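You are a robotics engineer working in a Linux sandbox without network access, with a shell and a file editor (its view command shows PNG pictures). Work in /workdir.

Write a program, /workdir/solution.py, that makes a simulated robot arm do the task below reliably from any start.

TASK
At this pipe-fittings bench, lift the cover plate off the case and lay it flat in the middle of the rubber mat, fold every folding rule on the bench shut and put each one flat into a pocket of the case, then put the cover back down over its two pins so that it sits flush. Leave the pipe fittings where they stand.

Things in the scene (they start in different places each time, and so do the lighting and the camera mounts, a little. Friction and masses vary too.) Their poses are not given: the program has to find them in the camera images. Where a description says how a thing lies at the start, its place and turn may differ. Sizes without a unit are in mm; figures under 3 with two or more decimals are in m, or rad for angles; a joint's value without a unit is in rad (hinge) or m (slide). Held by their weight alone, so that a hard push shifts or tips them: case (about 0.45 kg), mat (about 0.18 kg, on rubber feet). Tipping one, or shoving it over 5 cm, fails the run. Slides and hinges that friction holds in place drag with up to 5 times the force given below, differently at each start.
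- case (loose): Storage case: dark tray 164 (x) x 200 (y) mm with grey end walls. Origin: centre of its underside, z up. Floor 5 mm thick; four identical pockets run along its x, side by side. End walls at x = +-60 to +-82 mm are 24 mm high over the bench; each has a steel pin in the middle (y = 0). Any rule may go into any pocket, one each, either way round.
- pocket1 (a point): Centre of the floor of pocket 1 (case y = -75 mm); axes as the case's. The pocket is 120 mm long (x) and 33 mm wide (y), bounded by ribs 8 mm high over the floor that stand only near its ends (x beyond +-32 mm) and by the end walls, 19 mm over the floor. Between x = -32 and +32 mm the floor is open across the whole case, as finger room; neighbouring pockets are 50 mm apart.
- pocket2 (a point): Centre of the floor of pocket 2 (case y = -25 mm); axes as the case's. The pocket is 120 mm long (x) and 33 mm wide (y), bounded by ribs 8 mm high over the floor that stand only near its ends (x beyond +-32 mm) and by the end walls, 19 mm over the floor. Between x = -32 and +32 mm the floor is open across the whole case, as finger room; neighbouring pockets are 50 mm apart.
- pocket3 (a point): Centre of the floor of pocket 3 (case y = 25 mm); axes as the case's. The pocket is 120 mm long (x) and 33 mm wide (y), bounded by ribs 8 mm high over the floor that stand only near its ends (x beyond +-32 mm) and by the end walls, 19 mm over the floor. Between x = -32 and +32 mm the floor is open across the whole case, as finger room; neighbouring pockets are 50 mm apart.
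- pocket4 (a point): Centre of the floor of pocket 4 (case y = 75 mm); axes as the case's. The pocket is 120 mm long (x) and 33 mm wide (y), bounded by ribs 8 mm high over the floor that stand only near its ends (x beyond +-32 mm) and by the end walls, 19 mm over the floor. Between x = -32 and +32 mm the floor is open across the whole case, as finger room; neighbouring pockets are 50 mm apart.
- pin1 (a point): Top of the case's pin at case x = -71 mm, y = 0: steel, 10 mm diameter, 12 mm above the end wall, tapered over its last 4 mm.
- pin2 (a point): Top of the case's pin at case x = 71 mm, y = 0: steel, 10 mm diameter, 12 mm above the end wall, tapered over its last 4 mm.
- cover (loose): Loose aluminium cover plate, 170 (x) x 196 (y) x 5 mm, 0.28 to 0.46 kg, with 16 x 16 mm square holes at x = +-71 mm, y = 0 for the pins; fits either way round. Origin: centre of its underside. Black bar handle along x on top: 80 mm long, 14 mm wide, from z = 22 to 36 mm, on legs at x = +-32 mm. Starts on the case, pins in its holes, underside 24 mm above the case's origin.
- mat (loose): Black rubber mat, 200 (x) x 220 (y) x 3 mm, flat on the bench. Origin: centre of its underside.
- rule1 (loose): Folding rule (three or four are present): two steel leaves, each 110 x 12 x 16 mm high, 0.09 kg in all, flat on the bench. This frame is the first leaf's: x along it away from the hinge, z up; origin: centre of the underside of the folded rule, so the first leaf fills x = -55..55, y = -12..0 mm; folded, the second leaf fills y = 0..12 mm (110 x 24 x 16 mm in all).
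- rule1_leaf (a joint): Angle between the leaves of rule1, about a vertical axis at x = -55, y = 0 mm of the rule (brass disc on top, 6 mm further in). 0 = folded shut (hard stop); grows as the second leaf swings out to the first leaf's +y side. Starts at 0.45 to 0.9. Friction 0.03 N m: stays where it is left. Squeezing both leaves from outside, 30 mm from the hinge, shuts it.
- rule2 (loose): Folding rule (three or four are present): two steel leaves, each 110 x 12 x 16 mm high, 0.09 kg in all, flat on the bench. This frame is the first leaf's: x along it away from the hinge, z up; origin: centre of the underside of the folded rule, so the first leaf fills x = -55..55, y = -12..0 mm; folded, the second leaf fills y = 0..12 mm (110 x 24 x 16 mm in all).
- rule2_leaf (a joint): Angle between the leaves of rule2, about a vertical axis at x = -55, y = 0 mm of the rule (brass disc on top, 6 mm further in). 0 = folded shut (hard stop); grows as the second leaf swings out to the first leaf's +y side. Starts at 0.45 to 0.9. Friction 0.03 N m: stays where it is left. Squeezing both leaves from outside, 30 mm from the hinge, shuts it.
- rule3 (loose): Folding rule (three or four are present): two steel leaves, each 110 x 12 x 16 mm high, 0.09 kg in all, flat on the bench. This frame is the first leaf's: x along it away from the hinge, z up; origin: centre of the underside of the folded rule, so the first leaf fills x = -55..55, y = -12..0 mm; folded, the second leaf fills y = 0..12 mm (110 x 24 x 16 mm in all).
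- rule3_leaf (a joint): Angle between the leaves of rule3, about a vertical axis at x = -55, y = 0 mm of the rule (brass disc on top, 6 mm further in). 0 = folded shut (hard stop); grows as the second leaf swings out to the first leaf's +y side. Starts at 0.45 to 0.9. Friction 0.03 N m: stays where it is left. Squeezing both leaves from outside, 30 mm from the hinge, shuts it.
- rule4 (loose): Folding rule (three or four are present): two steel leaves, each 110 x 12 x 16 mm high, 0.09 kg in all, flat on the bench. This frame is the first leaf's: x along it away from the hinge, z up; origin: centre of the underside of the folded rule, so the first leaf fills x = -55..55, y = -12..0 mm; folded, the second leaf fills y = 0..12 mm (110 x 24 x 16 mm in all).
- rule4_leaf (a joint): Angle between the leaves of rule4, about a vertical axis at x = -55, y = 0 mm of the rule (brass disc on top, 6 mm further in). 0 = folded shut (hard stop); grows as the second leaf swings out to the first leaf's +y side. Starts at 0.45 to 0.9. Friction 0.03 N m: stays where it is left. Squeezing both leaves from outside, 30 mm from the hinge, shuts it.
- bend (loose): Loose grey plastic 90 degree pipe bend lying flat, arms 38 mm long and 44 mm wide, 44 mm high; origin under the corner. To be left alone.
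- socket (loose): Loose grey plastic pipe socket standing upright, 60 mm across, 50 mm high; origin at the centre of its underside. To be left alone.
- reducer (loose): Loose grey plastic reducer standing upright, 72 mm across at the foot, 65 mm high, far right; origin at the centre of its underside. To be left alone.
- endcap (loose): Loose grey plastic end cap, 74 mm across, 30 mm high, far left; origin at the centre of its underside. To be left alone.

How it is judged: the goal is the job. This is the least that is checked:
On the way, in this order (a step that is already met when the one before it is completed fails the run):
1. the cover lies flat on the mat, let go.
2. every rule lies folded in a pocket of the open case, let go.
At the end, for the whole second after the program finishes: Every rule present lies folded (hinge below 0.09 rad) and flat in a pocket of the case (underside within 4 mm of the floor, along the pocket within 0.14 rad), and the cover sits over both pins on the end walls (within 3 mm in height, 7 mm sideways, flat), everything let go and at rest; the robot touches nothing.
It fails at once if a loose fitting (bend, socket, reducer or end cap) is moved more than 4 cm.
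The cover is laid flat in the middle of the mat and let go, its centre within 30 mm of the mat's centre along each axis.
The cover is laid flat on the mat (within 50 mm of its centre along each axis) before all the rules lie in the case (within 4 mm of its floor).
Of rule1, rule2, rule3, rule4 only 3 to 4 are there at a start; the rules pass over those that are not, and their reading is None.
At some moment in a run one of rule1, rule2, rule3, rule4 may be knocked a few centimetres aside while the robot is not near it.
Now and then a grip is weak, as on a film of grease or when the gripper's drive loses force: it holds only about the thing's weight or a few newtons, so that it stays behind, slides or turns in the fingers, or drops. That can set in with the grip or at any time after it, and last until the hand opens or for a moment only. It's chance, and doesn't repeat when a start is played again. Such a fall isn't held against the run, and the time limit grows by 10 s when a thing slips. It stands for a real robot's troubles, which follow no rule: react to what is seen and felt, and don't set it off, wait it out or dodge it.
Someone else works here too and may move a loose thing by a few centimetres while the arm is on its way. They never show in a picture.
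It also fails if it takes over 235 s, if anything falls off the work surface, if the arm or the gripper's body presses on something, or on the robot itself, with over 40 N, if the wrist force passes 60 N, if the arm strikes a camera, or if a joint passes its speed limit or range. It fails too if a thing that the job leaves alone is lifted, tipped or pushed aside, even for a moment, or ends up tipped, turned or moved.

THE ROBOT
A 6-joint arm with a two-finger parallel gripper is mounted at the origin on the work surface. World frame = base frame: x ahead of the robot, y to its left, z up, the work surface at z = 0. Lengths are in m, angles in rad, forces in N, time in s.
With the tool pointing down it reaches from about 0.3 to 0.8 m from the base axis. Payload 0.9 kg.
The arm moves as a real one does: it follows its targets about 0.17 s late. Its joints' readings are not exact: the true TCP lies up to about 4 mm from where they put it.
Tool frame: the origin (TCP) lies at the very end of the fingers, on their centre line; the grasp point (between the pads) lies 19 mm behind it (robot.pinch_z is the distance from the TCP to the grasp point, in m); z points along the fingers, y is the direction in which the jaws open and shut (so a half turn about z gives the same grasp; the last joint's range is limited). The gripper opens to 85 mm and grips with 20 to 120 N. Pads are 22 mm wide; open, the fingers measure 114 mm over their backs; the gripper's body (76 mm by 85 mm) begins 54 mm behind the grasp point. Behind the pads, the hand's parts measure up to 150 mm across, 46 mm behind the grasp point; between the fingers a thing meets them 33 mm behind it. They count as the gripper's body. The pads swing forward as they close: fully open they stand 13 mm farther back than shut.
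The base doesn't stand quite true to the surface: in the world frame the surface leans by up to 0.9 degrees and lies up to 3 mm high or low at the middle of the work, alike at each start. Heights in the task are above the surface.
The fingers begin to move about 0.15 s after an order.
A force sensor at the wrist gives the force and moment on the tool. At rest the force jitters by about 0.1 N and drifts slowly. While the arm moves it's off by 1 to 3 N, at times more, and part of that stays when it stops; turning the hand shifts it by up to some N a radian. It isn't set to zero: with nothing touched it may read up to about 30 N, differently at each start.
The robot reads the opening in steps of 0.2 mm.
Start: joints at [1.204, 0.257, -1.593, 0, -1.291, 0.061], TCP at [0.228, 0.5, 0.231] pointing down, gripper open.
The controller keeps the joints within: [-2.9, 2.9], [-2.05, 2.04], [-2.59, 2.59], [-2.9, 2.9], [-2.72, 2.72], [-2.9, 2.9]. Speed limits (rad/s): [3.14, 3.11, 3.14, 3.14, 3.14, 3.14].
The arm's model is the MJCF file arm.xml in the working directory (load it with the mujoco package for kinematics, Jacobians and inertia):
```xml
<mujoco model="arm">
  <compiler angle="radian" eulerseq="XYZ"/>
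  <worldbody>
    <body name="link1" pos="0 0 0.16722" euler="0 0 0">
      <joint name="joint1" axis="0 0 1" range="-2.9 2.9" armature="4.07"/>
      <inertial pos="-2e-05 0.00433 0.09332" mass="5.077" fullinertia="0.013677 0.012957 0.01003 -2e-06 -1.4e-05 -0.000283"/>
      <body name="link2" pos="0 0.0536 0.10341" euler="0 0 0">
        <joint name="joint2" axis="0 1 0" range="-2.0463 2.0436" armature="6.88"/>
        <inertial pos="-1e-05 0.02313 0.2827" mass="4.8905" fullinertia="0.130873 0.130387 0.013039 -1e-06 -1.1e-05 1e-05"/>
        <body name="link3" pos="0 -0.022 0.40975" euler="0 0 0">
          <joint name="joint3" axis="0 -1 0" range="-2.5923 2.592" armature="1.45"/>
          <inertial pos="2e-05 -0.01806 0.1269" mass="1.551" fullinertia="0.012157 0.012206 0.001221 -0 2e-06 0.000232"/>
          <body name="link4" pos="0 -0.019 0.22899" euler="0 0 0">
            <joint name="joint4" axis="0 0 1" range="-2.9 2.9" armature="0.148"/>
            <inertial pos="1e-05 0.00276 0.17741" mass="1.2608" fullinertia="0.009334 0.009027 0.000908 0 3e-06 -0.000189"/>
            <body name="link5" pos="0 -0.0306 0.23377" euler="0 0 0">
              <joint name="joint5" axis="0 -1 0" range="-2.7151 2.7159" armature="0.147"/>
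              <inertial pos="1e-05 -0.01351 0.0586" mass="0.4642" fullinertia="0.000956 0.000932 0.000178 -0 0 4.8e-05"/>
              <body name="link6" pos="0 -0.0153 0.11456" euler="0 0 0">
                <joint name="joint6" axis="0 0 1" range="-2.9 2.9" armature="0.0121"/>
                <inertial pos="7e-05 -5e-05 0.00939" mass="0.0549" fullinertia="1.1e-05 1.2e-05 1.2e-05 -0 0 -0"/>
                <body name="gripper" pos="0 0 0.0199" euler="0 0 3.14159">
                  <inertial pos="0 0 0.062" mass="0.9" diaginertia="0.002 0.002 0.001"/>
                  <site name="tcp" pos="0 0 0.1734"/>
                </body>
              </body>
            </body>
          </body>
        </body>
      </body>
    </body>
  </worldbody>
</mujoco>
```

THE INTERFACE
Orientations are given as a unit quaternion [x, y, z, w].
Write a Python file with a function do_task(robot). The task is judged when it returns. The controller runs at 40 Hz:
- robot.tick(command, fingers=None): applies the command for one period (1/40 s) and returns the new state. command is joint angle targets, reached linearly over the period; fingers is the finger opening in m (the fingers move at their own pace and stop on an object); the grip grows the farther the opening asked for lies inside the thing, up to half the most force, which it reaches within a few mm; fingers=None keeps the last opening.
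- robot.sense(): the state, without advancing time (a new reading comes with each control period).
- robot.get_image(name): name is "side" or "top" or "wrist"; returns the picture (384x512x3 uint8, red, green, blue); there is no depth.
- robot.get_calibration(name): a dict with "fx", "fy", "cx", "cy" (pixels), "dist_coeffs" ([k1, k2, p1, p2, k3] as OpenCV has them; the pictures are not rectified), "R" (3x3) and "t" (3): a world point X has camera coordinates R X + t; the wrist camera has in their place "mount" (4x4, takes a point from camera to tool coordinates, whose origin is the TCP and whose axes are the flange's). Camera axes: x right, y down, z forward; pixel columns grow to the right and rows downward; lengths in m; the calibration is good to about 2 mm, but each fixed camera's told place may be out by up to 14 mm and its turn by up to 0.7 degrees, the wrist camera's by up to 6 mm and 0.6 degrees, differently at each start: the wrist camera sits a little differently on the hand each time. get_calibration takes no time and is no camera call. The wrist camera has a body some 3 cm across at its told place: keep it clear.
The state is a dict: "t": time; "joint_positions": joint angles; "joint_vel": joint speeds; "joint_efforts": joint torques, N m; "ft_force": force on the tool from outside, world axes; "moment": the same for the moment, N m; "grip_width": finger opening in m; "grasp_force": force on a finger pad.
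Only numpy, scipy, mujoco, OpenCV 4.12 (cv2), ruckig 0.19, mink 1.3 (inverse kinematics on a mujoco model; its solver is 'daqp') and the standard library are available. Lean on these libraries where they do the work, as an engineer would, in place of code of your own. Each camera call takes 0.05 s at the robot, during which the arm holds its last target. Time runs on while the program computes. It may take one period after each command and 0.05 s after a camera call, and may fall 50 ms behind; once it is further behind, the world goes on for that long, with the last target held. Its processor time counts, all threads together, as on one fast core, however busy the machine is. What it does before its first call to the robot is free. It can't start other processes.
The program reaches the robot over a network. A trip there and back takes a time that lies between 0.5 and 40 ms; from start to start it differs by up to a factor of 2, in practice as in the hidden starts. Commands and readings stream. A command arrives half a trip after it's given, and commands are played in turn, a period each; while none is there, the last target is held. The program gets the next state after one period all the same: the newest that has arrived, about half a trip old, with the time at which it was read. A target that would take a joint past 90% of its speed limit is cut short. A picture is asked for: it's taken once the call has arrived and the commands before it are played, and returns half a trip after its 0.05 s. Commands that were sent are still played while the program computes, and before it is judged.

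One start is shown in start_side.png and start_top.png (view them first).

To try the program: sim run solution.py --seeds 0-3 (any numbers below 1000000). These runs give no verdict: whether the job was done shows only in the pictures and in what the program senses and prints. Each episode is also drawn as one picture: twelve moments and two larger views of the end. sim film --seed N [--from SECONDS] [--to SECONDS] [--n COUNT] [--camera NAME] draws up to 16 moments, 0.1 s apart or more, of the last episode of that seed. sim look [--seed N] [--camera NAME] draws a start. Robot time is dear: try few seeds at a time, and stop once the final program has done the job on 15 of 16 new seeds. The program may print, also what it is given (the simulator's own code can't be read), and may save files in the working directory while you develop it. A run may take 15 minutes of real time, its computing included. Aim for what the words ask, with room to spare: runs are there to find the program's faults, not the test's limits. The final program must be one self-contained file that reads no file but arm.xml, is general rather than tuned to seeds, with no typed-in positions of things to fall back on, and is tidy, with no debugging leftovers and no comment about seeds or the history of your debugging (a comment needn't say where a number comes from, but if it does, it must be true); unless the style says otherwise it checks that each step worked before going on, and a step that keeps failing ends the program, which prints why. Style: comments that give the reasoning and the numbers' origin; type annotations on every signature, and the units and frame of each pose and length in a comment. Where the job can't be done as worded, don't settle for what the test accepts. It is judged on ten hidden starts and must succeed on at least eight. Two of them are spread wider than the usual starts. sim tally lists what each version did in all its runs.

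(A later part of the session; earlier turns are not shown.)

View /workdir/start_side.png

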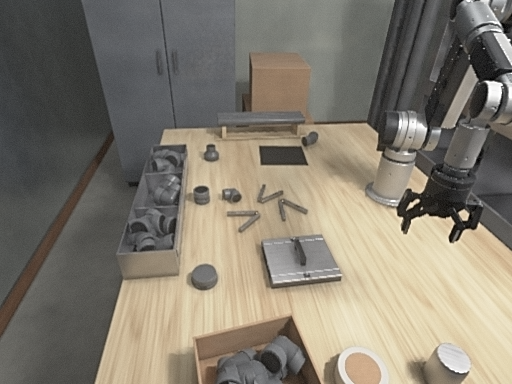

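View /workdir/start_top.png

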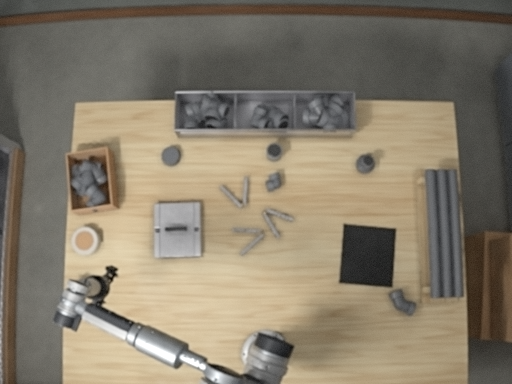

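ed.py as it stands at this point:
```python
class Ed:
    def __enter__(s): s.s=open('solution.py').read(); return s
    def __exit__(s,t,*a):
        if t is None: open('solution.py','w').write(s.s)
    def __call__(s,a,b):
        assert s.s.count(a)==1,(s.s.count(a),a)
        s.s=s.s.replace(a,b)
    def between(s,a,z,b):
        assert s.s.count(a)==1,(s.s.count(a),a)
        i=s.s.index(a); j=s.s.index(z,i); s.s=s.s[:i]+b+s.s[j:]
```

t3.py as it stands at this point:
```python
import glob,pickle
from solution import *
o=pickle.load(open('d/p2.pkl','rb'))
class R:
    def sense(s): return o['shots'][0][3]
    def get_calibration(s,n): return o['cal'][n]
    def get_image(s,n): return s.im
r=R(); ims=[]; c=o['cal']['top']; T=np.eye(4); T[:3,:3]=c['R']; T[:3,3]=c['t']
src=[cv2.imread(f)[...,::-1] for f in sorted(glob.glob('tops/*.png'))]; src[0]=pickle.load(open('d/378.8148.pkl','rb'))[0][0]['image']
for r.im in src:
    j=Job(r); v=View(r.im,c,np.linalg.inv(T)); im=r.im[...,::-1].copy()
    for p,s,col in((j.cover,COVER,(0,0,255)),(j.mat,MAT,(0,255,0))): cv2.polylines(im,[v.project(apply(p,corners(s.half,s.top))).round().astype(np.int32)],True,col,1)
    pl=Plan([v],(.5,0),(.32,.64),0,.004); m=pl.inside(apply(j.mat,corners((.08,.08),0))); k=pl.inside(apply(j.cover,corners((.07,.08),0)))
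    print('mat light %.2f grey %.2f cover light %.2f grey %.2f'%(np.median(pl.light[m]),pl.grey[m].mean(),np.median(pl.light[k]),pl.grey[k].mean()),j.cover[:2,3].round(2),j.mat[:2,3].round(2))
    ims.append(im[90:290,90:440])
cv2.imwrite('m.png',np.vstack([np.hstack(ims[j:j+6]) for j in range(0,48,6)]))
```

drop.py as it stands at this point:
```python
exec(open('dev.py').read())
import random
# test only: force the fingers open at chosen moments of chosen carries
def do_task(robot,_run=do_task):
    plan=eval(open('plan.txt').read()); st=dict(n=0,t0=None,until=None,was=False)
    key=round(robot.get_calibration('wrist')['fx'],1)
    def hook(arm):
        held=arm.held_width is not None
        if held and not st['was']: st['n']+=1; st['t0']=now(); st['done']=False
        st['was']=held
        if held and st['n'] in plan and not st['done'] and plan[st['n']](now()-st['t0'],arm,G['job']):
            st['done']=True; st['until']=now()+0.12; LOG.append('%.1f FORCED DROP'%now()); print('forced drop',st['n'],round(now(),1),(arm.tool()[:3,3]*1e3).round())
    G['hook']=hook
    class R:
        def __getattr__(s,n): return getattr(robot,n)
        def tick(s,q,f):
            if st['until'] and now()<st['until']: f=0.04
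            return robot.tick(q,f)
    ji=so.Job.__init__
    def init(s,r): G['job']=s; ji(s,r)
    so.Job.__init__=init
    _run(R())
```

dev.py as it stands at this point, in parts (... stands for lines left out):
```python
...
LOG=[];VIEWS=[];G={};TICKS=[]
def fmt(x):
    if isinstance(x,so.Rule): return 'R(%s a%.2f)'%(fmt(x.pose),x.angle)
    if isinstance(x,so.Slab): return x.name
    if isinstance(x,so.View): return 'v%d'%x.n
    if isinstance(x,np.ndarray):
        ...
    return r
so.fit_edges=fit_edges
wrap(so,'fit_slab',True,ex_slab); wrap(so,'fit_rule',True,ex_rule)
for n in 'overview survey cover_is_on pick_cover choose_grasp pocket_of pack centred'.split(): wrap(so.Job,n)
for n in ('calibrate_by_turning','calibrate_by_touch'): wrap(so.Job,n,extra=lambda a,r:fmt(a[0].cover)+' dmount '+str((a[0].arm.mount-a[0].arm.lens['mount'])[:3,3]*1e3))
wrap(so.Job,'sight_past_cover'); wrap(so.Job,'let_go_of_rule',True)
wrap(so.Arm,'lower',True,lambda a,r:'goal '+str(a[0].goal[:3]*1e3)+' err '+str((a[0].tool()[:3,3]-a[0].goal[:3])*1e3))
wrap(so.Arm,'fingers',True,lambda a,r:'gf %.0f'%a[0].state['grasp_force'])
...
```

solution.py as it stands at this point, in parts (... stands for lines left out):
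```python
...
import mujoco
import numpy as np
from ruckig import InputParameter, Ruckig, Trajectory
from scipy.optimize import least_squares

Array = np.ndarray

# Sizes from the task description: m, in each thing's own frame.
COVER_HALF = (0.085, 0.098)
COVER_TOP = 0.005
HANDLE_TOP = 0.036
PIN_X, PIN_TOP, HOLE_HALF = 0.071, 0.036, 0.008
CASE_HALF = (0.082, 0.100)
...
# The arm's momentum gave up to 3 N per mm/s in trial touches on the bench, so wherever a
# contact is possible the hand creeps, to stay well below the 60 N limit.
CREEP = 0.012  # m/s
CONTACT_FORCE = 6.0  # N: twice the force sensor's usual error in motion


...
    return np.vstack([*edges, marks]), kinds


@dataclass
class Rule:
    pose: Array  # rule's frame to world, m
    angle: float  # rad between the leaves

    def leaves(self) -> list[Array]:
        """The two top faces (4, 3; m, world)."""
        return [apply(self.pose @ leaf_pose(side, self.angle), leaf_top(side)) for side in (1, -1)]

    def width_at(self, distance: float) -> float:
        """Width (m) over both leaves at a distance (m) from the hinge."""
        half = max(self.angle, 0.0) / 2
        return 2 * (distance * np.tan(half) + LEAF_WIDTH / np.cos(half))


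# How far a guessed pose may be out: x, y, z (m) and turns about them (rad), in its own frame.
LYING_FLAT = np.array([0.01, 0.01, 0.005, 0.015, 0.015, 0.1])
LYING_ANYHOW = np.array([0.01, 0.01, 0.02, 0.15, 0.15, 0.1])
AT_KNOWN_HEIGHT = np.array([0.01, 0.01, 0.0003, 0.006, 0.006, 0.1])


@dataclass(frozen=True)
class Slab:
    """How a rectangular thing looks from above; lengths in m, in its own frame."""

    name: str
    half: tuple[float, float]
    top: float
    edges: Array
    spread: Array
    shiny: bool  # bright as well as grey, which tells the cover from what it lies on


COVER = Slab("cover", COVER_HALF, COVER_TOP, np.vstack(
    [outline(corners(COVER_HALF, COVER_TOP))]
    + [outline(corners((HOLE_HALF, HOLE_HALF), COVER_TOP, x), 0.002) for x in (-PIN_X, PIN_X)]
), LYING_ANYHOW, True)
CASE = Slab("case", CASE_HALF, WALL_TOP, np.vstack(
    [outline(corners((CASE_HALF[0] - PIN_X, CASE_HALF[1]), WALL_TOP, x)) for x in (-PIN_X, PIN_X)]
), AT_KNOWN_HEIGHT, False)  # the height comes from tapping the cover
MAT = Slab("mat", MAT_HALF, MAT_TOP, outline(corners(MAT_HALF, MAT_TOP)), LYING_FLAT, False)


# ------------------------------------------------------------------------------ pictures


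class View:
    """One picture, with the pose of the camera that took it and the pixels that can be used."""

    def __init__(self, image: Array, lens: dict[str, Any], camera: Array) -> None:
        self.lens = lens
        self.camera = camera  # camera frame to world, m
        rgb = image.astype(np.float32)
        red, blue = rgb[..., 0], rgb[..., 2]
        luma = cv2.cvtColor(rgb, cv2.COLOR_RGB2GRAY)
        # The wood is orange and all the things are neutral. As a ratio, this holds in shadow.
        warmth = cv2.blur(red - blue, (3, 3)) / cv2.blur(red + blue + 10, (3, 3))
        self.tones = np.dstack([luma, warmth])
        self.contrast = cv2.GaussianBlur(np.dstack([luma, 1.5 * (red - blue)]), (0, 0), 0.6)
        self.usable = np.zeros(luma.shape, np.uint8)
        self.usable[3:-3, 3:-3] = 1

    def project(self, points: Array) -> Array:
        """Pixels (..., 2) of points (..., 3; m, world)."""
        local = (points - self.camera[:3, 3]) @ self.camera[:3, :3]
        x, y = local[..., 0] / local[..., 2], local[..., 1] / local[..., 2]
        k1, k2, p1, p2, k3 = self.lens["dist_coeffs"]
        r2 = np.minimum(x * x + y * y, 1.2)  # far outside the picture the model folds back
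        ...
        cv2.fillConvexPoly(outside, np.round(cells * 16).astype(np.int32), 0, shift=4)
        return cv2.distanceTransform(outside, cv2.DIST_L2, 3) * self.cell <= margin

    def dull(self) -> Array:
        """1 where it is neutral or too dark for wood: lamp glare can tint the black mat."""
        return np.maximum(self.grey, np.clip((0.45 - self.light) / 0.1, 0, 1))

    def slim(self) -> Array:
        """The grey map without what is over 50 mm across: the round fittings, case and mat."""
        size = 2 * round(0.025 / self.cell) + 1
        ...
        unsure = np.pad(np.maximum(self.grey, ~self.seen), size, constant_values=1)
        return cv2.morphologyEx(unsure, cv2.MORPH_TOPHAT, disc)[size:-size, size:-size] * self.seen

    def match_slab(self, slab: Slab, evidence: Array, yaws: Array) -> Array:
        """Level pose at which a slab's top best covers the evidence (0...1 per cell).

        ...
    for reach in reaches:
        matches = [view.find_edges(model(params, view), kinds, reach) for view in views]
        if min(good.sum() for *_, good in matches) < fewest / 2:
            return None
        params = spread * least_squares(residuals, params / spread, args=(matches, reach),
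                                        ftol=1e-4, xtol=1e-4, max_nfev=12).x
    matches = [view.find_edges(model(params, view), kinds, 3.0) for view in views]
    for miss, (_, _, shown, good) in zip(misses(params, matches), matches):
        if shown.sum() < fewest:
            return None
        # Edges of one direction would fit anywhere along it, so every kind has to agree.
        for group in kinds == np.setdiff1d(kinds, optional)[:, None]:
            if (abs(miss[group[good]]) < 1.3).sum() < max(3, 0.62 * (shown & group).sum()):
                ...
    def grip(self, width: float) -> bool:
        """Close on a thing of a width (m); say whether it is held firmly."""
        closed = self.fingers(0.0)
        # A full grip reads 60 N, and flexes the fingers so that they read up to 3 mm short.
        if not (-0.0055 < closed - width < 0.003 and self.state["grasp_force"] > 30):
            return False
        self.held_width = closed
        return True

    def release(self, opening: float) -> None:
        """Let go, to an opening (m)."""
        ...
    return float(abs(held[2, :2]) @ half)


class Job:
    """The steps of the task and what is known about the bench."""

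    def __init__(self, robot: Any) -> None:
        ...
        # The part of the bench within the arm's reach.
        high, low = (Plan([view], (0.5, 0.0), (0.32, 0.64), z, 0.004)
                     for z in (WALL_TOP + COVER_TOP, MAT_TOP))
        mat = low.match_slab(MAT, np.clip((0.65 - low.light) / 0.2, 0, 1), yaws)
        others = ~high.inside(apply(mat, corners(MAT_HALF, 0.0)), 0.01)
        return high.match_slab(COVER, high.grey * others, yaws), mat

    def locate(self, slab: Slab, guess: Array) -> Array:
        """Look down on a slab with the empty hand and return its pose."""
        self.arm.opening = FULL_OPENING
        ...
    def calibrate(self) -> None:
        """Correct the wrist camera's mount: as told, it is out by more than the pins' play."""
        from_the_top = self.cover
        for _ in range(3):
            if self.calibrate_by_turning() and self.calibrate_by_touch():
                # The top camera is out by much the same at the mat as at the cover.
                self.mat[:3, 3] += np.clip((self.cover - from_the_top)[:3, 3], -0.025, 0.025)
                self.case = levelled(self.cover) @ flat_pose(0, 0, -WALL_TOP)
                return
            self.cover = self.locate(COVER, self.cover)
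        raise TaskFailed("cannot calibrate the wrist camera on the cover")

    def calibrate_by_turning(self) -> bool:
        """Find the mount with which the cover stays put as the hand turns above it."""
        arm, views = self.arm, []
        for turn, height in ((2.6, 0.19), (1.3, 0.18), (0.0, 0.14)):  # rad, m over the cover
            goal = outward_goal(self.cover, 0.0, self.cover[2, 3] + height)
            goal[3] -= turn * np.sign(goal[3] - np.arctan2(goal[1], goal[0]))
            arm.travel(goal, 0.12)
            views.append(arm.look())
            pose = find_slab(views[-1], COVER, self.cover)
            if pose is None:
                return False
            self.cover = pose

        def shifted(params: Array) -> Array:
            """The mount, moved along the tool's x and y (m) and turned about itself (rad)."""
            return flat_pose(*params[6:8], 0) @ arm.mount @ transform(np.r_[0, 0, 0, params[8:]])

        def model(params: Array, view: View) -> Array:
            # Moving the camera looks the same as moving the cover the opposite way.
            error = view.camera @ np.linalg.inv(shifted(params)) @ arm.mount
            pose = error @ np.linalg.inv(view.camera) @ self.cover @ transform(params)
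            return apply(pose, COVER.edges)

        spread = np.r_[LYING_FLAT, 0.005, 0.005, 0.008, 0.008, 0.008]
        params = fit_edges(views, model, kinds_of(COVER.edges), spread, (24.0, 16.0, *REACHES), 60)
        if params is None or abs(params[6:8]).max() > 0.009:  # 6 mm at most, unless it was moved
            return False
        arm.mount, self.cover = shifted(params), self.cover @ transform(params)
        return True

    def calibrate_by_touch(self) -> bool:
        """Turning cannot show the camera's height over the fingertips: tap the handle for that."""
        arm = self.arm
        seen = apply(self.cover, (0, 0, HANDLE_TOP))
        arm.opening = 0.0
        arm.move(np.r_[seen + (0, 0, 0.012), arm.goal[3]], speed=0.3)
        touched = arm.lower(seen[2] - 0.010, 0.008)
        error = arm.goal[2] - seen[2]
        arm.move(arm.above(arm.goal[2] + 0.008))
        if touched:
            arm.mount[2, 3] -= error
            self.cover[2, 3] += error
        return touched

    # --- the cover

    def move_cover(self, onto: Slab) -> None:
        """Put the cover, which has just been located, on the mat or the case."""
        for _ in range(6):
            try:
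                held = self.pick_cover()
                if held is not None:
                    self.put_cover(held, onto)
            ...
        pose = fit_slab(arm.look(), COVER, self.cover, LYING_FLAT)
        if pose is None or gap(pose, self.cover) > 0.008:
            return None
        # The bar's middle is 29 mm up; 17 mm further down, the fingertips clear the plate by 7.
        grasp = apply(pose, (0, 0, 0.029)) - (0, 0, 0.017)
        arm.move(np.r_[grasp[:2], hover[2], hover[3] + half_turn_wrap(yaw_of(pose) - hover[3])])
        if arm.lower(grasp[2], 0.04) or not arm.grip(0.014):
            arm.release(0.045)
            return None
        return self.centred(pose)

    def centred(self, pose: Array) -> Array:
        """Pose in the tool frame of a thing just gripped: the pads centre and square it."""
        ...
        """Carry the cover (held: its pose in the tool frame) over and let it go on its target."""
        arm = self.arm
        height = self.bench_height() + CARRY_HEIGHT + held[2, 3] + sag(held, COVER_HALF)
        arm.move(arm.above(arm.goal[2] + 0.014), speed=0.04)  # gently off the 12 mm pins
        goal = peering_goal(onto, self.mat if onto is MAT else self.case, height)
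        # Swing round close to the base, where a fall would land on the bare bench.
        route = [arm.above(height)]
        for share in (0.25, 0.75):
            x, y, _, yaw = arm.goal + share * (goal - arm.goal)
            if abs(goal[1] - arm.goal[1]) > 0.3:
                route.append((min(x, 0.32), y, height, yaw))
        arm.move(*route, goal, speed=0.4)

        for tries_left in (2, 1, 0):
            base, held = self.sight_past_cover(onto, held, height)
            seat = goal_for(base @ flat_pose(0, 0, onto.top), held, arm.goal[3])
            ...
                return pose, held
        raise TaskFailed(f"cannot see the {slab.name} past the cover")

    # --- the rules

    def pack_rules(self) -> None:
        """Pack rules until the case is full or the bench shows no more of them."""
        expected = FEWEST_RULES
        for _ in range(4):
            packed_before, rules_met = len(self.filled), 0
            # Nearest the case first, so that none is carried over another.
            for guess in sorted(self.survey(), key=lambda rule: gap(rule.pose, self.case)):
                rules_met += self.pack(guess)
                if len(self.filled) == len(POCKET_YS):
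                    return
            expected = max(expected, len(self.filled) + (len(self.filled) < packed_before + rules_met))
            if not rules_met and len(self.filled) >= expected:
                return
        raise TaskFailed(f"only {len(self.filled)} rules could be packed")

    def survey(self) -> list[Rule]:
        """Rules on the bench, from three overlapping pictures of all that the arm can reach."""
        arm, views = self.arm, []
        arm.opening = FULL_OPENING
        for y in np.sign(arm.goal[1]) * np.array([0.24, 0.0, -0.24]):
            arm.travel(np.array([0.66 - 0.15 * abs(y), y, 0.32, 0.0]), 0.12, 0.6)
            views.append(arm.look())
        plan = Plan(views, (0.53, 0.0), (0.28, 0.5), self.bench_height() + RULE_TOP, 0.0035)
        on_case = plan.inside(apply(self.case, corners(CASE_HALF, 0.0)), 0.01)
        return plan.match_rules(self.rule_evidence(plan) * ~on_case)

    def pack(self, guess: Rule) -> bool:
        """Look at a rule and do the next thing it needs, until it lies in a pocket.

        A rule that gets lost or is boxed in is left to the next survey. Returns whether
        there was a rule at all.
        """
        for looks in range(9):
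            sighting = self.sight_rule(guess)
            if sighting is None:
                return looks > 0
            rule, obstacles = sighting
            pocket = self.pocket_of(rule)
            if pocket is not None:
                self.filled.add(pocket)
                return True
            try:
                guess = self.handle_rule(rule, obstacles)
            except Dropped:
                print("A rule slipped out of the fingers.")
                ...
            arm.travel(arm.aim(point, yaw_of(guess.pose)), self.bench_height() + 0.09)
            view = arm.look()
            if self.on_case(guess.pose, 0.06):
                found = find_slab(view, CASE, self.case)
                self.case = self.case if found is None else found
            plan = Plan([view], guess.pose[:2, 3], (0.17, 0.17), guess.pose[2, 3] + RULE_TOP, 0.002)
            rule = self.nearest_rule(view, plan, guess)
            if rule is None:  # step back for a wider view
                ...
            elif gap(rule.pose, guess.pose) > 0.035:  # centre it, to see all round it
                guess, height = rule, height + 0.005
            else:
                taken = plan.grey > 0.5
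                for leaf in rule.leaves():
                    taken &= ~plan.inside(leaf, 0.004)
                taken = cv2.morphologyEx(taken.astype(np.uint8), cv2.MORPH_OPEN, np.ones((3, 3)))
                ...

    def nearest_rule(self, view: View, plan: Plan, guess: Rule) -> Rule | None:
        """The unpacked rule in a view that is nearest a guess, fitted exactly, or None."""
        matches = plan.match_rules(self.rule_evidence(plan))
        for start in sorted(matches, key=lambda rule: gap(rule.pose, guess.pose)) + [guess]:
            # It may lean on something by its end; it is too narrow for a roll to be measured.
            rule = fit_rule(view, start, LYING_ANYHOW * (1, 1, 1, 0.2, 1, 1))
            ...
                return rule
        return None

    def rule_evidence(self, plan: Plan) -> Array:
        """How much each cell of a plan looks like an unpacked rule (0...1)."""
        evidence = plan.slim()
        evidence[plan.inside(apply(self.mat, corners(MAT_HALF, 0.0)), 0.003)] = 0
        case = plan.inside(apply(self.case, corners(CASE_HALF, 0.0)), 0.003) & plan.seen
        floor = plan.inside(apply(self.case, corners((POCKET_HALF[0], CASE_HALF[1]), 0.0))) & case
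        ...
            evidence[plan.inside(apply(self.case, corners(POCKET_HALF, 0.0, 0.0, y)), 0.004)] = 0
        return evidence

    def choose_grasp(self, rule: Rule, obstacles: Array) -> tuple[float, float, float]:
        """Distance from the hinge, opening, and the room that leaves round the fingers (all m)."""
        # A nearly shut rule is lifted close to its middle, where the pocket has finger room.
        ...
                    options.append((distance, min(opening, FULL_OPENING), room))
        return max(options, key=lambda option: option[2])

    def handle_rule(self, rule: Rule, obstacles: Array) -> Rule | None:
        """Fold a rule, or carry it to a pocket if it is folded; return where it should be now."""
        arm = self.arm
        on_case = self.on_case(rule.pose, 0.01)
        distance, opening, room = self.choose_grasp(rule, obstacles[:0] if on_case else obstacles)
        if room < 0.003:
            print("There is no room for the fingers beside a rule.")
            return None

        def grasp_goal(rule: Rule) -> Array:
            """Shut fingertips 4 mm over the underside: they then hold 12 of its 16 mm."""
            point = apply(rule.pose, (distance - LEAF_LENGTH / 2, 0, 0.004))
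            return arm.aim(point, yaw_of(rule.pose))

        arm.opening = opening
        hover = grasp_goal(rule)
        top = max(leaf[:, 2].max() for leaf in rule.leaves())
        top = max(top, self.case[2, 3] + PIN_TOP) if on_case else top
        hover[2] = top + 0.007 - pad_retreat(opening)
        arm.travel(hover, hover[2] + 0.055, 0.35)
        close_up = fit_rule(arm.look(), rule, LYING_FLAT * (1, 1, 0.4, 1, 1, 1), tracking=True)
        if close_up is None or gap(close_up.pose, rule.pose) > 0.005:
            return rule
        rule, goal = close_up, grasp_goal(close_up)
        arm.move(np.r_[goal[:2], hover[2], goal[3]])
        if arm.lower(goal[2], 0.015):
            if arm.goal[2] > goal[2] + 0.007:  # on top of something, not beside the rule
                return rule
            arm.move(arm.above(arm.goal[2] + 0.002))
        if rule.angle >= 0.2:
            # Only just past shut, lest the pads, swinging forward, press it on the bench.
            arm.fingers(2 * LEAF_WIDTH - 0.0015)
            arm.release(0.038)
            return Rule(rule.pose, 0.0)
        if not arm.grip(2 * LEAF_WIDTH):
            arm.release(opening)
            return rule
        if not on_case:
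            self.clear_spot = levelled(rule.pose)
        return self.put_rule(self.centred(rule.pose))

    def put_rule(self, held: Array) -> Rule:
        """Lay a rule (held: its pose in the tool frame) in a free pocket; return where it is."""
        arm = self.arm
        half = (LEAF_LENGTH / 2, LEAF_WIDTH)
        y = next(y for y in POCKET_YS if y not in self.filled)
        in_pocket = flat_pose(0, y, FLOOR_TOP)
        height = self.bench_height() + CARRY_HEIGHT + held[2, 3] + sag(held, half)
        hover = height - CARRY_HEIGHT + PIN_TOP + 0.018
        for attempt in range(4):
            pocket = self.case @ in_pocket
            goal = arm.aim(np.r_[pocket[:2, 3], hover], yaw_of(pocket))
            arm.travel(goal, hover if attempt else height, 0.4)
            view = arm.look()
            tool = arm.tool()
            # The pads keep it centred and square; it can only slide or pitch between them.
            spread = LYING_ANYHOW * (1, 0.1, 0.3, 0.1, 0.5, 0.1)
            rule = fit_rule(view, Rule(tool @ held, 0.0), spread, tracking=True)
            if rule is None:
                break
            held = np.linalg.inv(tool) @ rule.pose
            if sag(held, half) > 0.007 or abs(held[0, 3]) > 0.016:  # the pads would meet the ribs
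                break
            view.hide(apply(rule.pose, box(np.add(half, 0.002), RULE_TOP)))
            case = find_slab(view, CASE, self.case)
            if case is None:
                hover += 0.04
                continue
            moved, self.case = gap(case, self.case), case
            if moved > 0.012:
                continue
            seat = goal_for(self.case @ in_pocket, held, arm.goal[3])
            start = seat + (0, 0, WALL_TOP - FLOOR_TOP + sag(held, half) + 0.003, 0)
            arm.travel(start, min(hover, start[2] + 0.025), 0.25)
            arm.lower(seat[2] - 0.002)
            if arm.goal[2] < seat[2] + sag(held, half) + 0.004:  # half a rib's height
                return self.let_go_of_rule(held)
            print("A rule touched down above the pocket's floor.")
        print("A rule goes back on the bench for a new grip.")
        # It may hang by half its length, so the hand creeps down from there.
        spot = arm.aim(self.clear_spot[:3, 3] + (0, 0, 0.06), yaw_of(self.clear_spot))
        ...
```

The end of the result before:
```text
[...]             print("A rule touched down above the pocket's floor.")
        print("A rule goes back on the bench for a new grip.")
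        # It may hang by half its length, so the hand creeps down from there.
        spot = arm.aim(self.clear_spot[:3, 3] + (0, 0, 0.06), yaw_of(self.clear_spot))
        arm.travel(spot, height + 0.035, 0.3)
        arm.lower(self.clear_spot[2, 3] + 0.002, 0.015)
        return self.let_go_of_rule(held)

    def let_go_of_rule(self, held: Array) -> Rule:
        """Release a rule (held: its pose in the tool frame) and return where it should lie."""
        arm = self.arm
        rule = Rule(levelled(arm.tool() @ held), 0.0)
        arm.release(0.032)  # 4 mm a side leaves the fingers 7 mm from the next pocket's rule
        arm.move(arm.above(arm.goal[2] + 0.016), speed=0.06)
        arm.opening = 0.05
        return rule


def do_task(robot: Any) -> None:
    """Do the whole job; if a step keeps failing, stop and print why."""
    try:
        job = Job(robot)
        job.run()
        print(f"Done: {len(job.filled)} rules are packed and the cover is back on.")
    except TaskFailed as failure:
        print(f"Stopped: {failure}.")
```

```bash
cd /workdir; python - <<'EOF'
from ed import Ed
with Ed() as rep:
    rep("from scipy.optimize import least_squares\n","from scipy.optimize import least_squares\nfrom scipy.spatial import KDTree\n")
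    rep.between("    def slim(self)","    def match_slab",'''    def bulky(self, across: float) -> Array:
        """The part of the grey map that is, or out of sight may be, more than across (m) wide."""
        size = 2 * round(across / 2 / self.cell) + 1
        disc = cv2.getStructuringElement(cv2.MORPH_ELLIPSE, (size, size))
        unsure = np.pad(np.maximum(self.grey, ~self.seen), size, constant_values=1)
        return cv2.morphologyEx(unsure, cv2.MORPH_OPEN, disc)[size:-size, size:-size] * self.seen

    def obstacles(self, rule: Rule) -> Array:
        """Points (n, 3; m, world) on the outlines of all things but a rule."""
        taken = self.grey > 0.5
        for leaf in rule.leaves():
            taken &= ~self.inside(leaf, 0.004)
        speck = np.ones((3, 3))
        taken = cv2.morphologyEx(taken.astype(np.uint8), cv2.MORPH_OPEN, speck)
        # Fittings reach up to the fingers' wider links, and must not be brushed: 6 mm more.
        tall = (taken & (self.bulky(0.034) > 0.5)).astype(np.uint8)
        taken |= cv2.dilate(tall, speck, iterations=round(0.006 / self.cell))
        return self.points[cv2.morphologyEx(taken, cv2.MORPH_GRADIENT, speck) & taken > 0]

''')
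    rep("        evidence = plan.slim()\n","        evidence = plan.grey - plan.bulky(0.05)  # without the round fittings and the bins\n")
    rep.between("        mat = low.match_slab(MAT","    def locate",'''        cover = high.match_slab(COVER, high.shiny(), yaws)
        others = ~low.inside(apply(cover, corners(COVER_HALF, 0.0)), 0.01)
        return cover, low.match_slab(MAT, low.dull(0.6) * others, yaws)

''')
    rep('''    def dull(self) -> Array:
        """1 where it is neutral or too dark for wood: lamp glare can tint the black mat."""
        return np.maximum(self.grey, np.clip((0.45 - self.light) / 0.1, 0, 1))''','''    def dull(self, dark: float = 0.4) -> Array:
        """1 where it is neutral or below a share dark of the wood's light: glare tints the mat."""
        return np.maximum(self.grey, np.clip(0.5 + (dark - self.light) / 0.1, 0, 1))''')
    # lift
    rep('''        # A full grip reads 60 N, and flexes the fingers so that they read up to 3 mm short.
        if not (-0.0055 < closed - width < 0.003 and self.state["grasp_force"] > 30):
            return False
        self.held_width = closed
        return True
''','''        # A full grip flexes the fingers, so that they read up to 3 mm short.
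        if -0.0055 < closed - width < 0.003 and self.state["grasp_force"] > FIRM_GRIP:
            self.held_width = closed
        return self.held_width is not None

    def lift(self, rise: float) -> bool:
        """Raise the held thing gently by rise (m); if the grip weakens, put it back and say so."""
        start = self.goal[2]
        self.move(self.above(start + rise), speed=0.04)
        if self.state["grasp_force"] > FIRM_GRIP:
            return True
        print("The grip is weak.")
        self.lower(start)
        return False
''')
    rep("CONTACT_FORCE = 6.0","FIRM_GRIP = 30.0  # N on a pad: half of what a full grip reads\nCONTACT_FORCE = 6.0")
    rep('''        if arm.lower(grasp[2], 0.04) or not arm.grip(0.014):
            arm.release(0.045)
            return None
        return self.centred(pose)
''','''        if not arm.lower(grasp[2], 0.04) and arm.grip(0.014):
            held = self.centred(pose)
            if arm.lift(0.014):  # straight off the 12 mm pins
                return held
        arm.release(0.045)
        return None
''')
    rep("        arm.move(arm.above(arm.goal[2] + 0.014), speed=0.04)  # gently off the 12 mm pins\n","")
    rep('''        route = [arm.above(height)]
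        for share in (0.25, 0.75):
            x, y, _, yaw = arm.goal + share * (goal - arm.goal)
            if abs(goal[1] - arm.goal[1]) > 0.3:
                route.append((min(x, 0.32), y, height, yaw))
''','''        route = [arm.above(height)]
        if abs(goal[1] - arm.goal[1]) > 0.3:
            for share in (0.25, 0.75):
                x, y, _, yaw = arm.goal + share * (goal - arm.goal)
                route.append((min(x, 0.32), y, height, yaw))
''')
    rep.between("        for tries_left in (2, 1, 0):","    # --- the rules",'''        for _ in range(3):
            base, held, sure = self.sight_past_cover(onto, held, height)
            seat = goal_for(base @ flat_pose(0, 0, onto.top), held, arm.goal[3])
            # Creep from 4 mm above the pins; over the mat that is a margin for a wrong height.
            start = seat[2] + PIN_TOP - WALL_TOP + sag(held, COVER_HALF) + 0.004
            start = min(start, height) if sure else height
            arm.travel(np.r_[seat[:2], start, seat[3]], min(height, start + 0.015), 0.2)
            arm.lower(seat[2] - 0.004)
            if arm.goal[2] < seat[2] + sag(held, COVER_HALF) + 0.003 or not sure:
                break
            print("The cover touched down too early.")
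        self.cover = arm.tool() @ held
        arm.release(0.045)

    def sight_past_cover(self, slab: Slab, held: Array, height: float) -> tuple[Array, Array, bool]:
        """Pose of the mat or the case, the cover's in the tool frame, and whether that was seen.

        The cover leaves only a strip at the top of the picture free. The hand, at a height
        (m, world), shifts until the slab's far end lies in that strip.
        """
        arm = self.arm
        guess = last_seen = self.mat if slab is MAT else self.case
        for _ in range(10):
            arm.travel(peering_goal(slab, guess, height), height, 0.3)
            view = arm.look()
            seen = self.cover_in_hand(view, held)
            held = held if seen is None else seen
            view.hide(apply(arm.tool() @ held, box(np.add(COVER_HALF, 0.001), COVER_TOP)))
            rough = rough_slab(view, slab, guess)
            pose = fit_slab(view, slab, rough, slab.spread)
            if pose is None:  # the end is not in the strip; the rough match shows which way it is
                shift = (rough - guess)[:2, 3] * min(1.0, 0.025 / max(gap(rough, guess), 1e-6))
                turn = np.clip(half_turn_wrap(yaw_of(rough) - yaw_of(guess)), -0.06, 0.06)
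                guess = flat_pose(*guess[:2, 3] + shift, guess[2, 3], yaw_of(guess) + turn)
            elif gap(pose, guess) > 0.012:
                guess = pose
            else:
                if slab is MAT:
                    self.mat = pose
                else:
                    self.case = pose
                return pose, held, seen is not None
            if gap(guess, last_seen) > 0.1:  # far more than a nudge: it is something else
                guess = last_seen
        raise TaskFailed(f"cannot see the {slab.name} past the cover")

    def cover_in_hand(self, view: View, held: Array) -> Array | None:
        """The cover's pose in the tool frame now, given the last one; None if it is not seen."""
        tool = self.arm.tool()
        bar = flat_pose(0, 0, HANDLE_MIDDLE)
        # In a weak grip it may have slid down the pads (m) or swung about the bar (rad).
        for pitch in (0.0, 0.12, -0.12, 0.25, -0.25):
            for slide in (0.0, 0.008, 0.016):
                swung = held @ bar @ transform((0, 0, -slide, 0, pitch, 0)) @ np.linalg.inv(bar)
                pose = fit_slab(view, COVER, tool @ swung, LYING_ANYHOW)
                if pose is not None:
                    return np.linalg.inv(tool) @ pose
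        return None

''')
    rep("HANDLE_TOP = 0.036","HANDLE_MIDDLE, HANDLE_TOP = 0.029, 0.036")
    rep("        # The bar's middle is 29 mm up; 17 mm further down, the fingertips clear the plate by 7.\n        grasp = apply(pose, (0, 0, 0.029))","        # 17 mm below the bar's middle the fingertips clear the plate by 7 mm.\n        grasp = apply(pose, (0, 0, HANDLE_MIDDLE))")
    rep.between("        expected = FEWEST_RULES\n","    def survey",'''        expected = FEWEST_RULES
        for _ in range(4):
            packed_before, rules_met = len(self.filled), 0
            # Nearest the case first, so that none is carried over another.
            for guess in sorted(self.survey(), key=lambda rule: gap(rule.pose, self.case)):
                if len(self.filled) < len(POCKET_YS):
                    rules_met += self.pack(guess)
            if not rules_met and len(self.filled) >= expected:
                return
            if not packed_before:
                expected = max(expected, rules_met)
            self.check_pockets()
            if len(self.filled) == len(POCKET_YS):
                return
        raise TaskFailed(f"only {len(self.filled)} of at least {expected} rules are in the case")

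    def check_pockets(self) -> None:
        """Look over the whole case and note which pockets hold a rule, folded and flat."""
        seen: set[float] = set()
        for ahead, height in ((0.015, 0.13), (0.035, 0.16)):  # m; twice, in case of glare
            self.arm.opening = FULL_OPENING
            self.arm.travel(outward_goal(self.case, ahead, self.case[2, 3] + height), 0.12)
            view = self.arm.look()
            self.track_case(view)
            for y in set(POCKET_YS) - seen:
                for x in (0.0, -0.004, 0.004):  # m: the pocket is 10 mm longer than the rule
                    rule = fit_rule(view, Rule(self.case @ flat_pose(x, y, FLOOR_TOP), 0.0), LYING_FLAT)
                    if rule is not None and self.pocket_of(rule) == y:
                        seen.add(y)
                        break
            if seen >= self.filled:
                break
        self.filled = seen

    def track_case(self, view: View) -> bool:
        """Update the case's pose from a view; say whether it was found."""
        found = find_slab(view, CASE, self.case)
        self.case = self.case if found is None else found
        return found is not None

''')
    rep('''            if sighting is None:
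                return looks > 0
''','''            if sighting is None:
                if looks and self.on_case(guess.pose, 0.03):  # lest a second one be laid on it
                    self.check_pockets()
                return looks > 0
''')
    rep('''                found = find_slab(view, CASE, self.case)
                self.case = self.case if found is None else found
            plan''','''                self.track_case(view)
            plan''')
    rep.between("                taken = plan.grey > 0.5\n                for leaf","        return None\n\n    def nearest","                return rule, plan.obstacles(rule)\n")
    rep.between("        matches = plan.match_rules(self.rule_evidence(plan))\n","    def rule_evidence",'''        starts = [guess] + sorted(plan.match_rules(self.rule_evidence(plan)),
                                  key=lambda rule: gap(rule.pose, guess.pose))
        starts = [start for start in starts if gap(start.pose, guess.pose) < 0.1]
        for start in starts:
            # Lying flat, or with an end or all of it on an end wall, a rib or another rule.
            for rise, pitch in ((0, 0), (0.008, 0.15), (0.008, -0.15), (0.008, 0), (0.018, 0)):
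                pose = start.pose.copy()  # raised along the line of sight, to look the same
                sight = view.camera[:3, 3] - pose[:3, 3]
                pose[:3, 3] += sight * rise / sight[2]
                for along in (0.0, -0.004, 0.004):  # m: the rough match is weakest lengthwise
                    shifted = Rule(pose @ transform((along, 0, 0, 0, pitch, 0)), start.angle)
                    # A rule is too narrow for a roll to be measured.
                    rule = fit_rule(view, shifted, LYING_ANYHOW * (1, 1, 1, 0.2, 1, 1))
                    if rule is not None and self.pocket_of(rule) not in self.filled:
                        return rule
        return None

''')
    rep.between("    def choose_grasp(","    def put_rule",'''    def handle_rule(self, rule: Rule, obstacles: Array) -> Rule | None:
        """Fold a rule, or carry it to a pocket if it is folded; return where it should be now."""
        arm = self.arm
        on_case = self.on_case(rule.pose, 0.01)
        is_open = rule.angle > 0.2  # less than that is shut by the grip that lifts it
        # It is lifted close to its middle, where the pocket has finger room.
        distances = (0.030, 0.022, 0.014, 0.038) if is_open else (0.055, 0.047, 0.063)
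        # On the case everything looks like an obstacle, and the hand goes by touch.
        grasp = roomiest(rule, squeezes(rule, distances), obstacles[:0] if on_case else obstacles)
        if grasp is None:
            return self.pull_clear(rule, obstacles)
        reached = self.straddle(rule, grasp)
        if reached is None:
            return rule
        if is_open:
            # Only just past shut, lest the pads, swinging forward, press it on the bench.
            arm.fingers(2 * LEAF_WIDTH - 0.0015)
            arm.release(0.038)
            return Rule(reached.pose, 0.0)
        if arm.grip(2 * LEAF_WIDTH):
            held = self.centred(reached.pose)
            if not on_case:
                self.clear_spot = levelled(reached.pose)
            if arm.lift(0.020 if on_case else 0.006):
                return self.put_rule(held)
        arm.release(grasp.opening)
        return Rule(reached.pose, 0.0)

    def straddle(self, rule: Rule, grasp: Grasp) -> Rule | None:
        """Lower the open fingers round a rule; return it as last seen, or None if that failed."""
        arm = self.arm

        def goal_at(pose: Array) -> Array:
            """Shut fingertips 4 mm over the underside: they then hold 12 of the rule's 16 mm."""
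            return arm.aim(apply(pose @ grasp.frame, (0, 0, 0.004)), yaw_of(pose @ grasp.frame))

        arm.opening = grasp.opening
        top = max(leaf[:, 2].max() for leaf in rule.leaves())
        if self.on_case(rule.pose, 0.04):
            top = max(top, self.case[2, 3] + PIN_TOP)
        hover = goal_at(rule.pose)
        hover[2] = top + 0.007 - pad_retreat(grasp.opening)
        arm.travel(hover, hover[2] + 0.06, 0.35)
        close_up = fit_rule(arm.look(), rule, LYING_FLAT * (1, 1, 0.4, 1, 1, 1), tracking=True)
        if close_up is None or gap(close_up.pose, rule.pose) > 0.005:
            return None
        goal = goal_at(close_up.pose)
        arm.move(np.r_[goal[:2], hover[2], hover[3] + half_turn_wrap(goal[3] - hover[3])])
        if arm.lower(goal[2], 0.015):
            arm.move(arm.above(arm.goal[2] + 0.002))
            if arm.goal[2] > goal[2] + 0.009:  # on top of something, not beside the rule
                return None
        return close_up

    def pull_clear(self, rule: Rule, obstacles: Array) -> Rule | None:
        """Take a boxed-in rule wherever the fingers fit and move it 5 cm into the open."""
        print("A rule has no room beside it and is moved clear.")
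        arm = self.arm
        if rule.angle > 0.4:  # one finger fits between the leaves
            grasps = [Grasp(leaf_pose(side, rule.angle) @ flat_pose(x, side * LEAF_WIDTH / 2, 0),
                            LEAF_WIDTH + 0.010) for x in (0.080, 0.095) for side in (1, -1)]
            width = LEAF_WIDTH
        else:
            grasps, width = squeezes(rule, (0.035, 0.075, 0.015, 0.095)), 2 * LEAF_WIDTH
        grasp = roomiest(rule, grasps, obstacles)
        shift = None if grasp is None else way_out(rule, grasp, obstacles)
        if shift is None:
            return None
        if self.straddle(rule, grasp) is None:
            return rule
        floor = arm.goal[2]
        if arm.grip(width) and arm.lift(0.005):
            arm.move(arm.goal + np.r_[shift, 0.0], speed=0.1)
            arm.lower(floor - 0.001)
            rule = Rule(flat_pose(*shift) @ rule.pose, rule.angle)
        arm.release(grasp.opening)
        return rule

''')
    rep('''            case = find_slab(view, CASE, self.case)
            if case is None:
                hover += 0.04
                continue
            moved, self.case = gap(case, self.case), case
            if moved > 0.012:
                continue
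''','''            if not self.track_case(view):
                hover += 0.04
                continue
            if gap(self.case @ in_pocket, pocket) > 0.012:  # it was moved: look again from above it
                continue
''')
    rep('''class Job:
''','''@dataclass
class Grasp:
    frame: Array  # in the rule's frame (m): on the underside between the pads, y across them
    opening: float  # m, while the fingers come down

    def footprint(self) -> tuple[float, float]:
        """Half sizes (m, along the frame's x and y) of what the fingers take up or sweep."""
        return PAD_HALF, self.opening / 2 + FINGER_THICKNESS


def squeezes(rule: Rule, distances: Sequence[float]) -> list[Grasp]:
    """Grasps over both leaves at distances (m) from the hinge: with 7 mm play a side, then 4."""
    grasps = [Grasp(flat_pose(distance - LEAF_LENGTH / 2, 0, 0),
                    rule.width_at(distance + PAD_HALF) + 2 * play)
              for play in (0.007, 0.004) for distance in distances]
    return [grasp for grasp in grasps if grasp.opening <= FULL_OPENING]


def roomiest(rule: Rule, grasps: Sequence[Grasp], obstacles: Array) -> Grasp | None:
    """The first grasp with ample room from the obstacles (m, world), or the best that fits."""
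    def room(grasp: Grasp) -> float:
        local = apply(np.linalg.inv(levelled(rule.pose @ grasp.frame)), obstacles)
        outside = np.maximum(abs(local[:, :2]) - grasp.footprint(), 0)
        return np.linalg.norm(outside, axis=1).min(initial=0.010)  # m; 10 mm is ample

    return max((grasp for grasp in grasps if room(grasp) > 0.003), key=room, default=None)


def way_out(rule: Rule, grasp: Grasp, obstacles: Array) -> Array | None:
    """The 5 cm shift (m, world) that takes a held rule furthest from the obstacles (m, world)."""
    fingers = apply(rule.pose @ grasp.frame, corners(grasp.footprint(), 0.0))
    body = np.vstack([outline(part)[:, 0, :2] for part in (*rule.leaves(), fingers)])
    nearest = KDTree(obstacles[:, :2])
    best, way = 0.0, None
    for heading in np.radians(np.arange(0, 360, 15)):
        shift = 0.05 * np.array([np.cos(heading), np.sin(heading), 0.0])
        rooms = [nearest.query(body + share * shift[:2])[0].min() for share in np.linspace(0, 1, 8)]
        radius = np.hypot(*(rule.pose[:3, 3] + shift)[:2])
        if (min(rooms[1:]) > min(rooms[0], 0.006) and sum(rooms) > best
                and REACH[0] + 0.05 < radius < REACH[1] - 0.05):
            best, way = sum(rooms), shift
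    return way


class Job:
''')
EOF
sed -i "s/ choose_grasp pocket_of pack centred'/ pack check_pockets pull_clear straddle'/; s/^wrap(so.Job,'sight_past_cover');/wrap(so,'roomiest',extra=lambda a,r:''); wrap(so.Job,'sight_past_cover');/; s/    if isinstance(x,so.Slab): return x.name/&\n    if isinstance(x,so.Grasp): return 'G(%.0f,%.0f open %.0f)'%(x.frame[0,3]*1e3+55,x.frame[1,3]*1e3,x.opening*1e3)/" dev.py; python t3.py | awk '{print $11,$12,$13,$14,$15,$16,$17}' | tr '\n' ';'; time sim run drop.py --seeds 7-10
```

```text
[ 0.51 -0.4 ] [0.47 0.38] ;[0.49 0.35] [ 0.41 -0.36]  ;[ 0.51 -0.32] [0.49 0.26]  ;[0.46 0.26] [ 0.48 -0.39]  ;[ 0.44 -0.38] [0.44 0.36]  ;[ 0.5 -0.42] [0.38 0.39]  ;[0.4 0.32] [ 0.39 -0.27]  ;[ 0.6 -0.26] [0.42 0.45]  ;[ 0.5 -0.36] [0.4 0.28]  ;[0.55 0.36] [ 0.52 -0.31]  ;[0.39 0.28] [ 0.39 -0.46]  ;[ 0.35 -0.32] [0.56 0.36]  ;[ 0.43 -0.27] [0.44 0.37]  ;[ 0.49 -0.47] [0.46 0.34]  ;[0.45 0.39] [ 0.46 -0.43]  ;[0.55 0.38] [ 0.56 -0.4 ] ;[ 0.59 -0.24] [0.48 0.35]  ;[ 0.39 -0.37] [0.58 0.25]  ;[0.52 0.36] [ 0.46 -0.34]  ;[ 0.5 -0.39] [0.51 0.31]  ;[ 0.44 -0.3 ] [0.41 0.41] ;[ 0.51 -0.26] [0.38 0.38]  ;[ 0.5 -0.33] [0.54 0.32]  ;[0.47 0.38] [ 0.45 -0.28]  ;[0.44 0.3 ] [ 0.43 -0.43] ;[ 0.54 -0.4 ] [0.38 0.41] ;[ 0.5 -0.4] [0.37 0.26]  ;[ 0.39 -0.36] [0.37 0.3 ] ;[0.43 0.29] [ 0.55 -0.4 ] ;[0.48 0.24] [ 0.4 -0.35]  ;[0.37 0.3 ] [ 0.42 -0.32] ;[ 0.47 -0.3 ] [0.39 0.25] ;[0.48 0.26] [ 0.38 -0.44]  ;[ 0.41 -0.34] [0.36 0.36]  ;[0.49 0.4 ] [ 0.42 -0.4 ];[ 0.52 -0.4 ] [0.49 0.32] ;[ 0.39 -0.32] [0.6 0.33]  ;[ 0.48 -0.44] [0.4 0.4]  ;[ 0.52 -0.39] [0.49 0.4 ] ;[ 0.49 -0.38] [0.53 0.34]  ;[ 0.46 -0.24] [0.5 0.34]  ;[0.42 0.35] [ 0.36 -0.39]  ;[0.44 0.36] [ 0.39 -0.27]  ;[ 0.5 -0.38] [0.38 0.42]  ;[0.44 0.42] [ 0.54 -0.41]  ;[ 0.54 -0.27] [0.48 0.34]  ;[ 0.5 -0.3] [0.52 0.38]  ;[0.41 0.32] [ 0.4 -0.39]  ;seed 7: ran (108.42 s, 2.81 s of it while the program computed)
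  peaks (forces smoothed over 0.04 s; joint_speed as a share of its limit): {'wrist_N': 21.84, 'joint_speed': 0.53}; upsets: ['rule2 knocked at 26.1 s']
  printed:
    forced drop 1 14.8 [324.  47.  90.]
    The cover slipped out of the fingers.
    forced drop 3 48.5 [569. 276.  84.]
    A rule slipped out of the fingers.
    forced drop 5 81.8 [503. 188.  82.]
    A rule slipped out of the fingers.
    Done: 3 rules are packed and the cover is back on.
    key 391.6883
seed 8: ran (195.58 s, 7.63 s of it while the program computed)
  peaks (forces smoothed over 0.04 s; joint_speed as a share of its limit): {'wrist_N': 21.24, 'joint_speed': 0.58}; upsets: ['rule4 knocked at 13.5 s', 'mat was moved 16 mm at 24.6 s']
  printed:
    forced drop 1 15.3 [325. -84.  93.]
    The cover slipped out of the fingers.
    forced drop 3 49.2 [ 472. -318.   85.]
    A rule slipped out of the fingers.
    A rule touched down above the pocket's floor.
    A rule touched down above the pocket's floor.
    A rule touched down above the pocket's floor.
    A rule touched down above the pocket's floor.
    A rule goes back on the bench for a new grip.
    forced drop 5 95.7 [ 498. -275.   83.]
    A rule slipped out of the fingers.
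    A rule goes back on the bench for a new grip.
    A rule touched down above the pocket's floor.
    A rule touched down above the pocket's floor.
    A rule touched down above the pocket's floor.
    A rule touched down above the pocket's floor.
    A rule goes back on the bench for a new grip.
    A rule touched down above the pocket's floor.
    A rule touched down above the pocket's floor.
    A rule touched down above the pocket's floor.
    A rule touched down above the pocket's floor.
    A rule goes back on the bench for a new grip.
    A rule touched down above the pocket's floor.
    A rule touched down above the pocket's floor.
    A rule touched down above the pocket's floor.
    A rule touched down above the pocket's floor.
    A rule goes back on the bench for a new grip.
    Stopped: a rule keeps failing to go into a pocket.
    key 361.8414
seed 9: stopped at 235.01 s: out of time (235.01 s, 4.72 s of it while the program computed)
  peaks (forces smoothed over 0.04 s; joint_speed as a share of its limit): {'wrist_N': 29.82, 'joint_speed': 0.6}; upsets: ['mat was moved 22 mm at 25.4 s', 'rule4 knocked at 33.8 s']
  printed:
    forced drop 1 15.0 [322. 157.  90.]
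    The cover slipped out of the fingers.
    forced drop 3 51.4 [591. 366.  85.]
    A rule slipped out of the fingers.
    forced drop 5 86.3 [505. 287.  85.]
    A rule slipped out of the fingers.
    A rule touched down above the pocket's floor.
    A rule touched down above the pocket's floor.
    A rule touched down above the pocket's floor.
    A rule touched down above the pocket's floor.
    A rule goes back on the bench for a new grip.
    A rule touched down above the pocket's floor.
    A rule touched down above the pocket's floor.
    A rule touched down above the pocket's floor.
    A rule touched down above the pocket's floor.
    A rule goes back on the bench for a new grip.
    A rule touched down above the pocket's floor.
    A rule touched down above the pocket's floor.
    A rule touched down above the pocket's floor.
    A rule touched down above the pocket's floor.
    A rule goes back on the bench for a new grip.
    A rule touched down above the pocket's floor.
    A rule touched down above the pocket's floor.
    A rule touched down above the pocket's floor.
    A rule touched down above the pocket's floor.
    A rule goes back on the bench for a new grip.
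    A rule goes back on the bench for a new grip.
    A rule touched down above the pocket's floor.
    A rule touched down above the pocket's floor.
    A rule touched down above the pocket's floor.
    A rule touched down above the pocket's floor.
    A rule goes back on the bench for a new grip.
    key 412.9826
seed 10: ran (118.01 s, 3.54 s of it while the program computed)
  peaks (forces smoothed over 0.04 s; joint_speed as a share of its limit): {'wrist_N': 24.21, 'joint_speed': 0.52}; upsets: ['rule3 knocked at 14.0 s']
  printed:
    forced drop 1 15.2 [ 322. -174.   94.]
    The cover slipped out of the fingers.
    forced drop 3 49.5 [ 575. -355.   85.]
    A rule slipped out of the fingers.
    forced drop 5 92.0 [ 526. -313.   83.]
    A rule slipped out of the fingers.
    Done: 3 rules are packed and the cover is back on.
    key 378.8148
seed 7 drawn, picture: /workdir/pics/film_20_7.png
seed 8 drawn, picture: /workdir/pics/film_20_8.png
seed 9 drawn, picture: /workdir/pics/film_20_9.png
seed 10 drawn, picture: /workdir/pics/film_20_10.png
4 run

real	4m42.450s
user	0m0.028s
sys	0m0.008s
```

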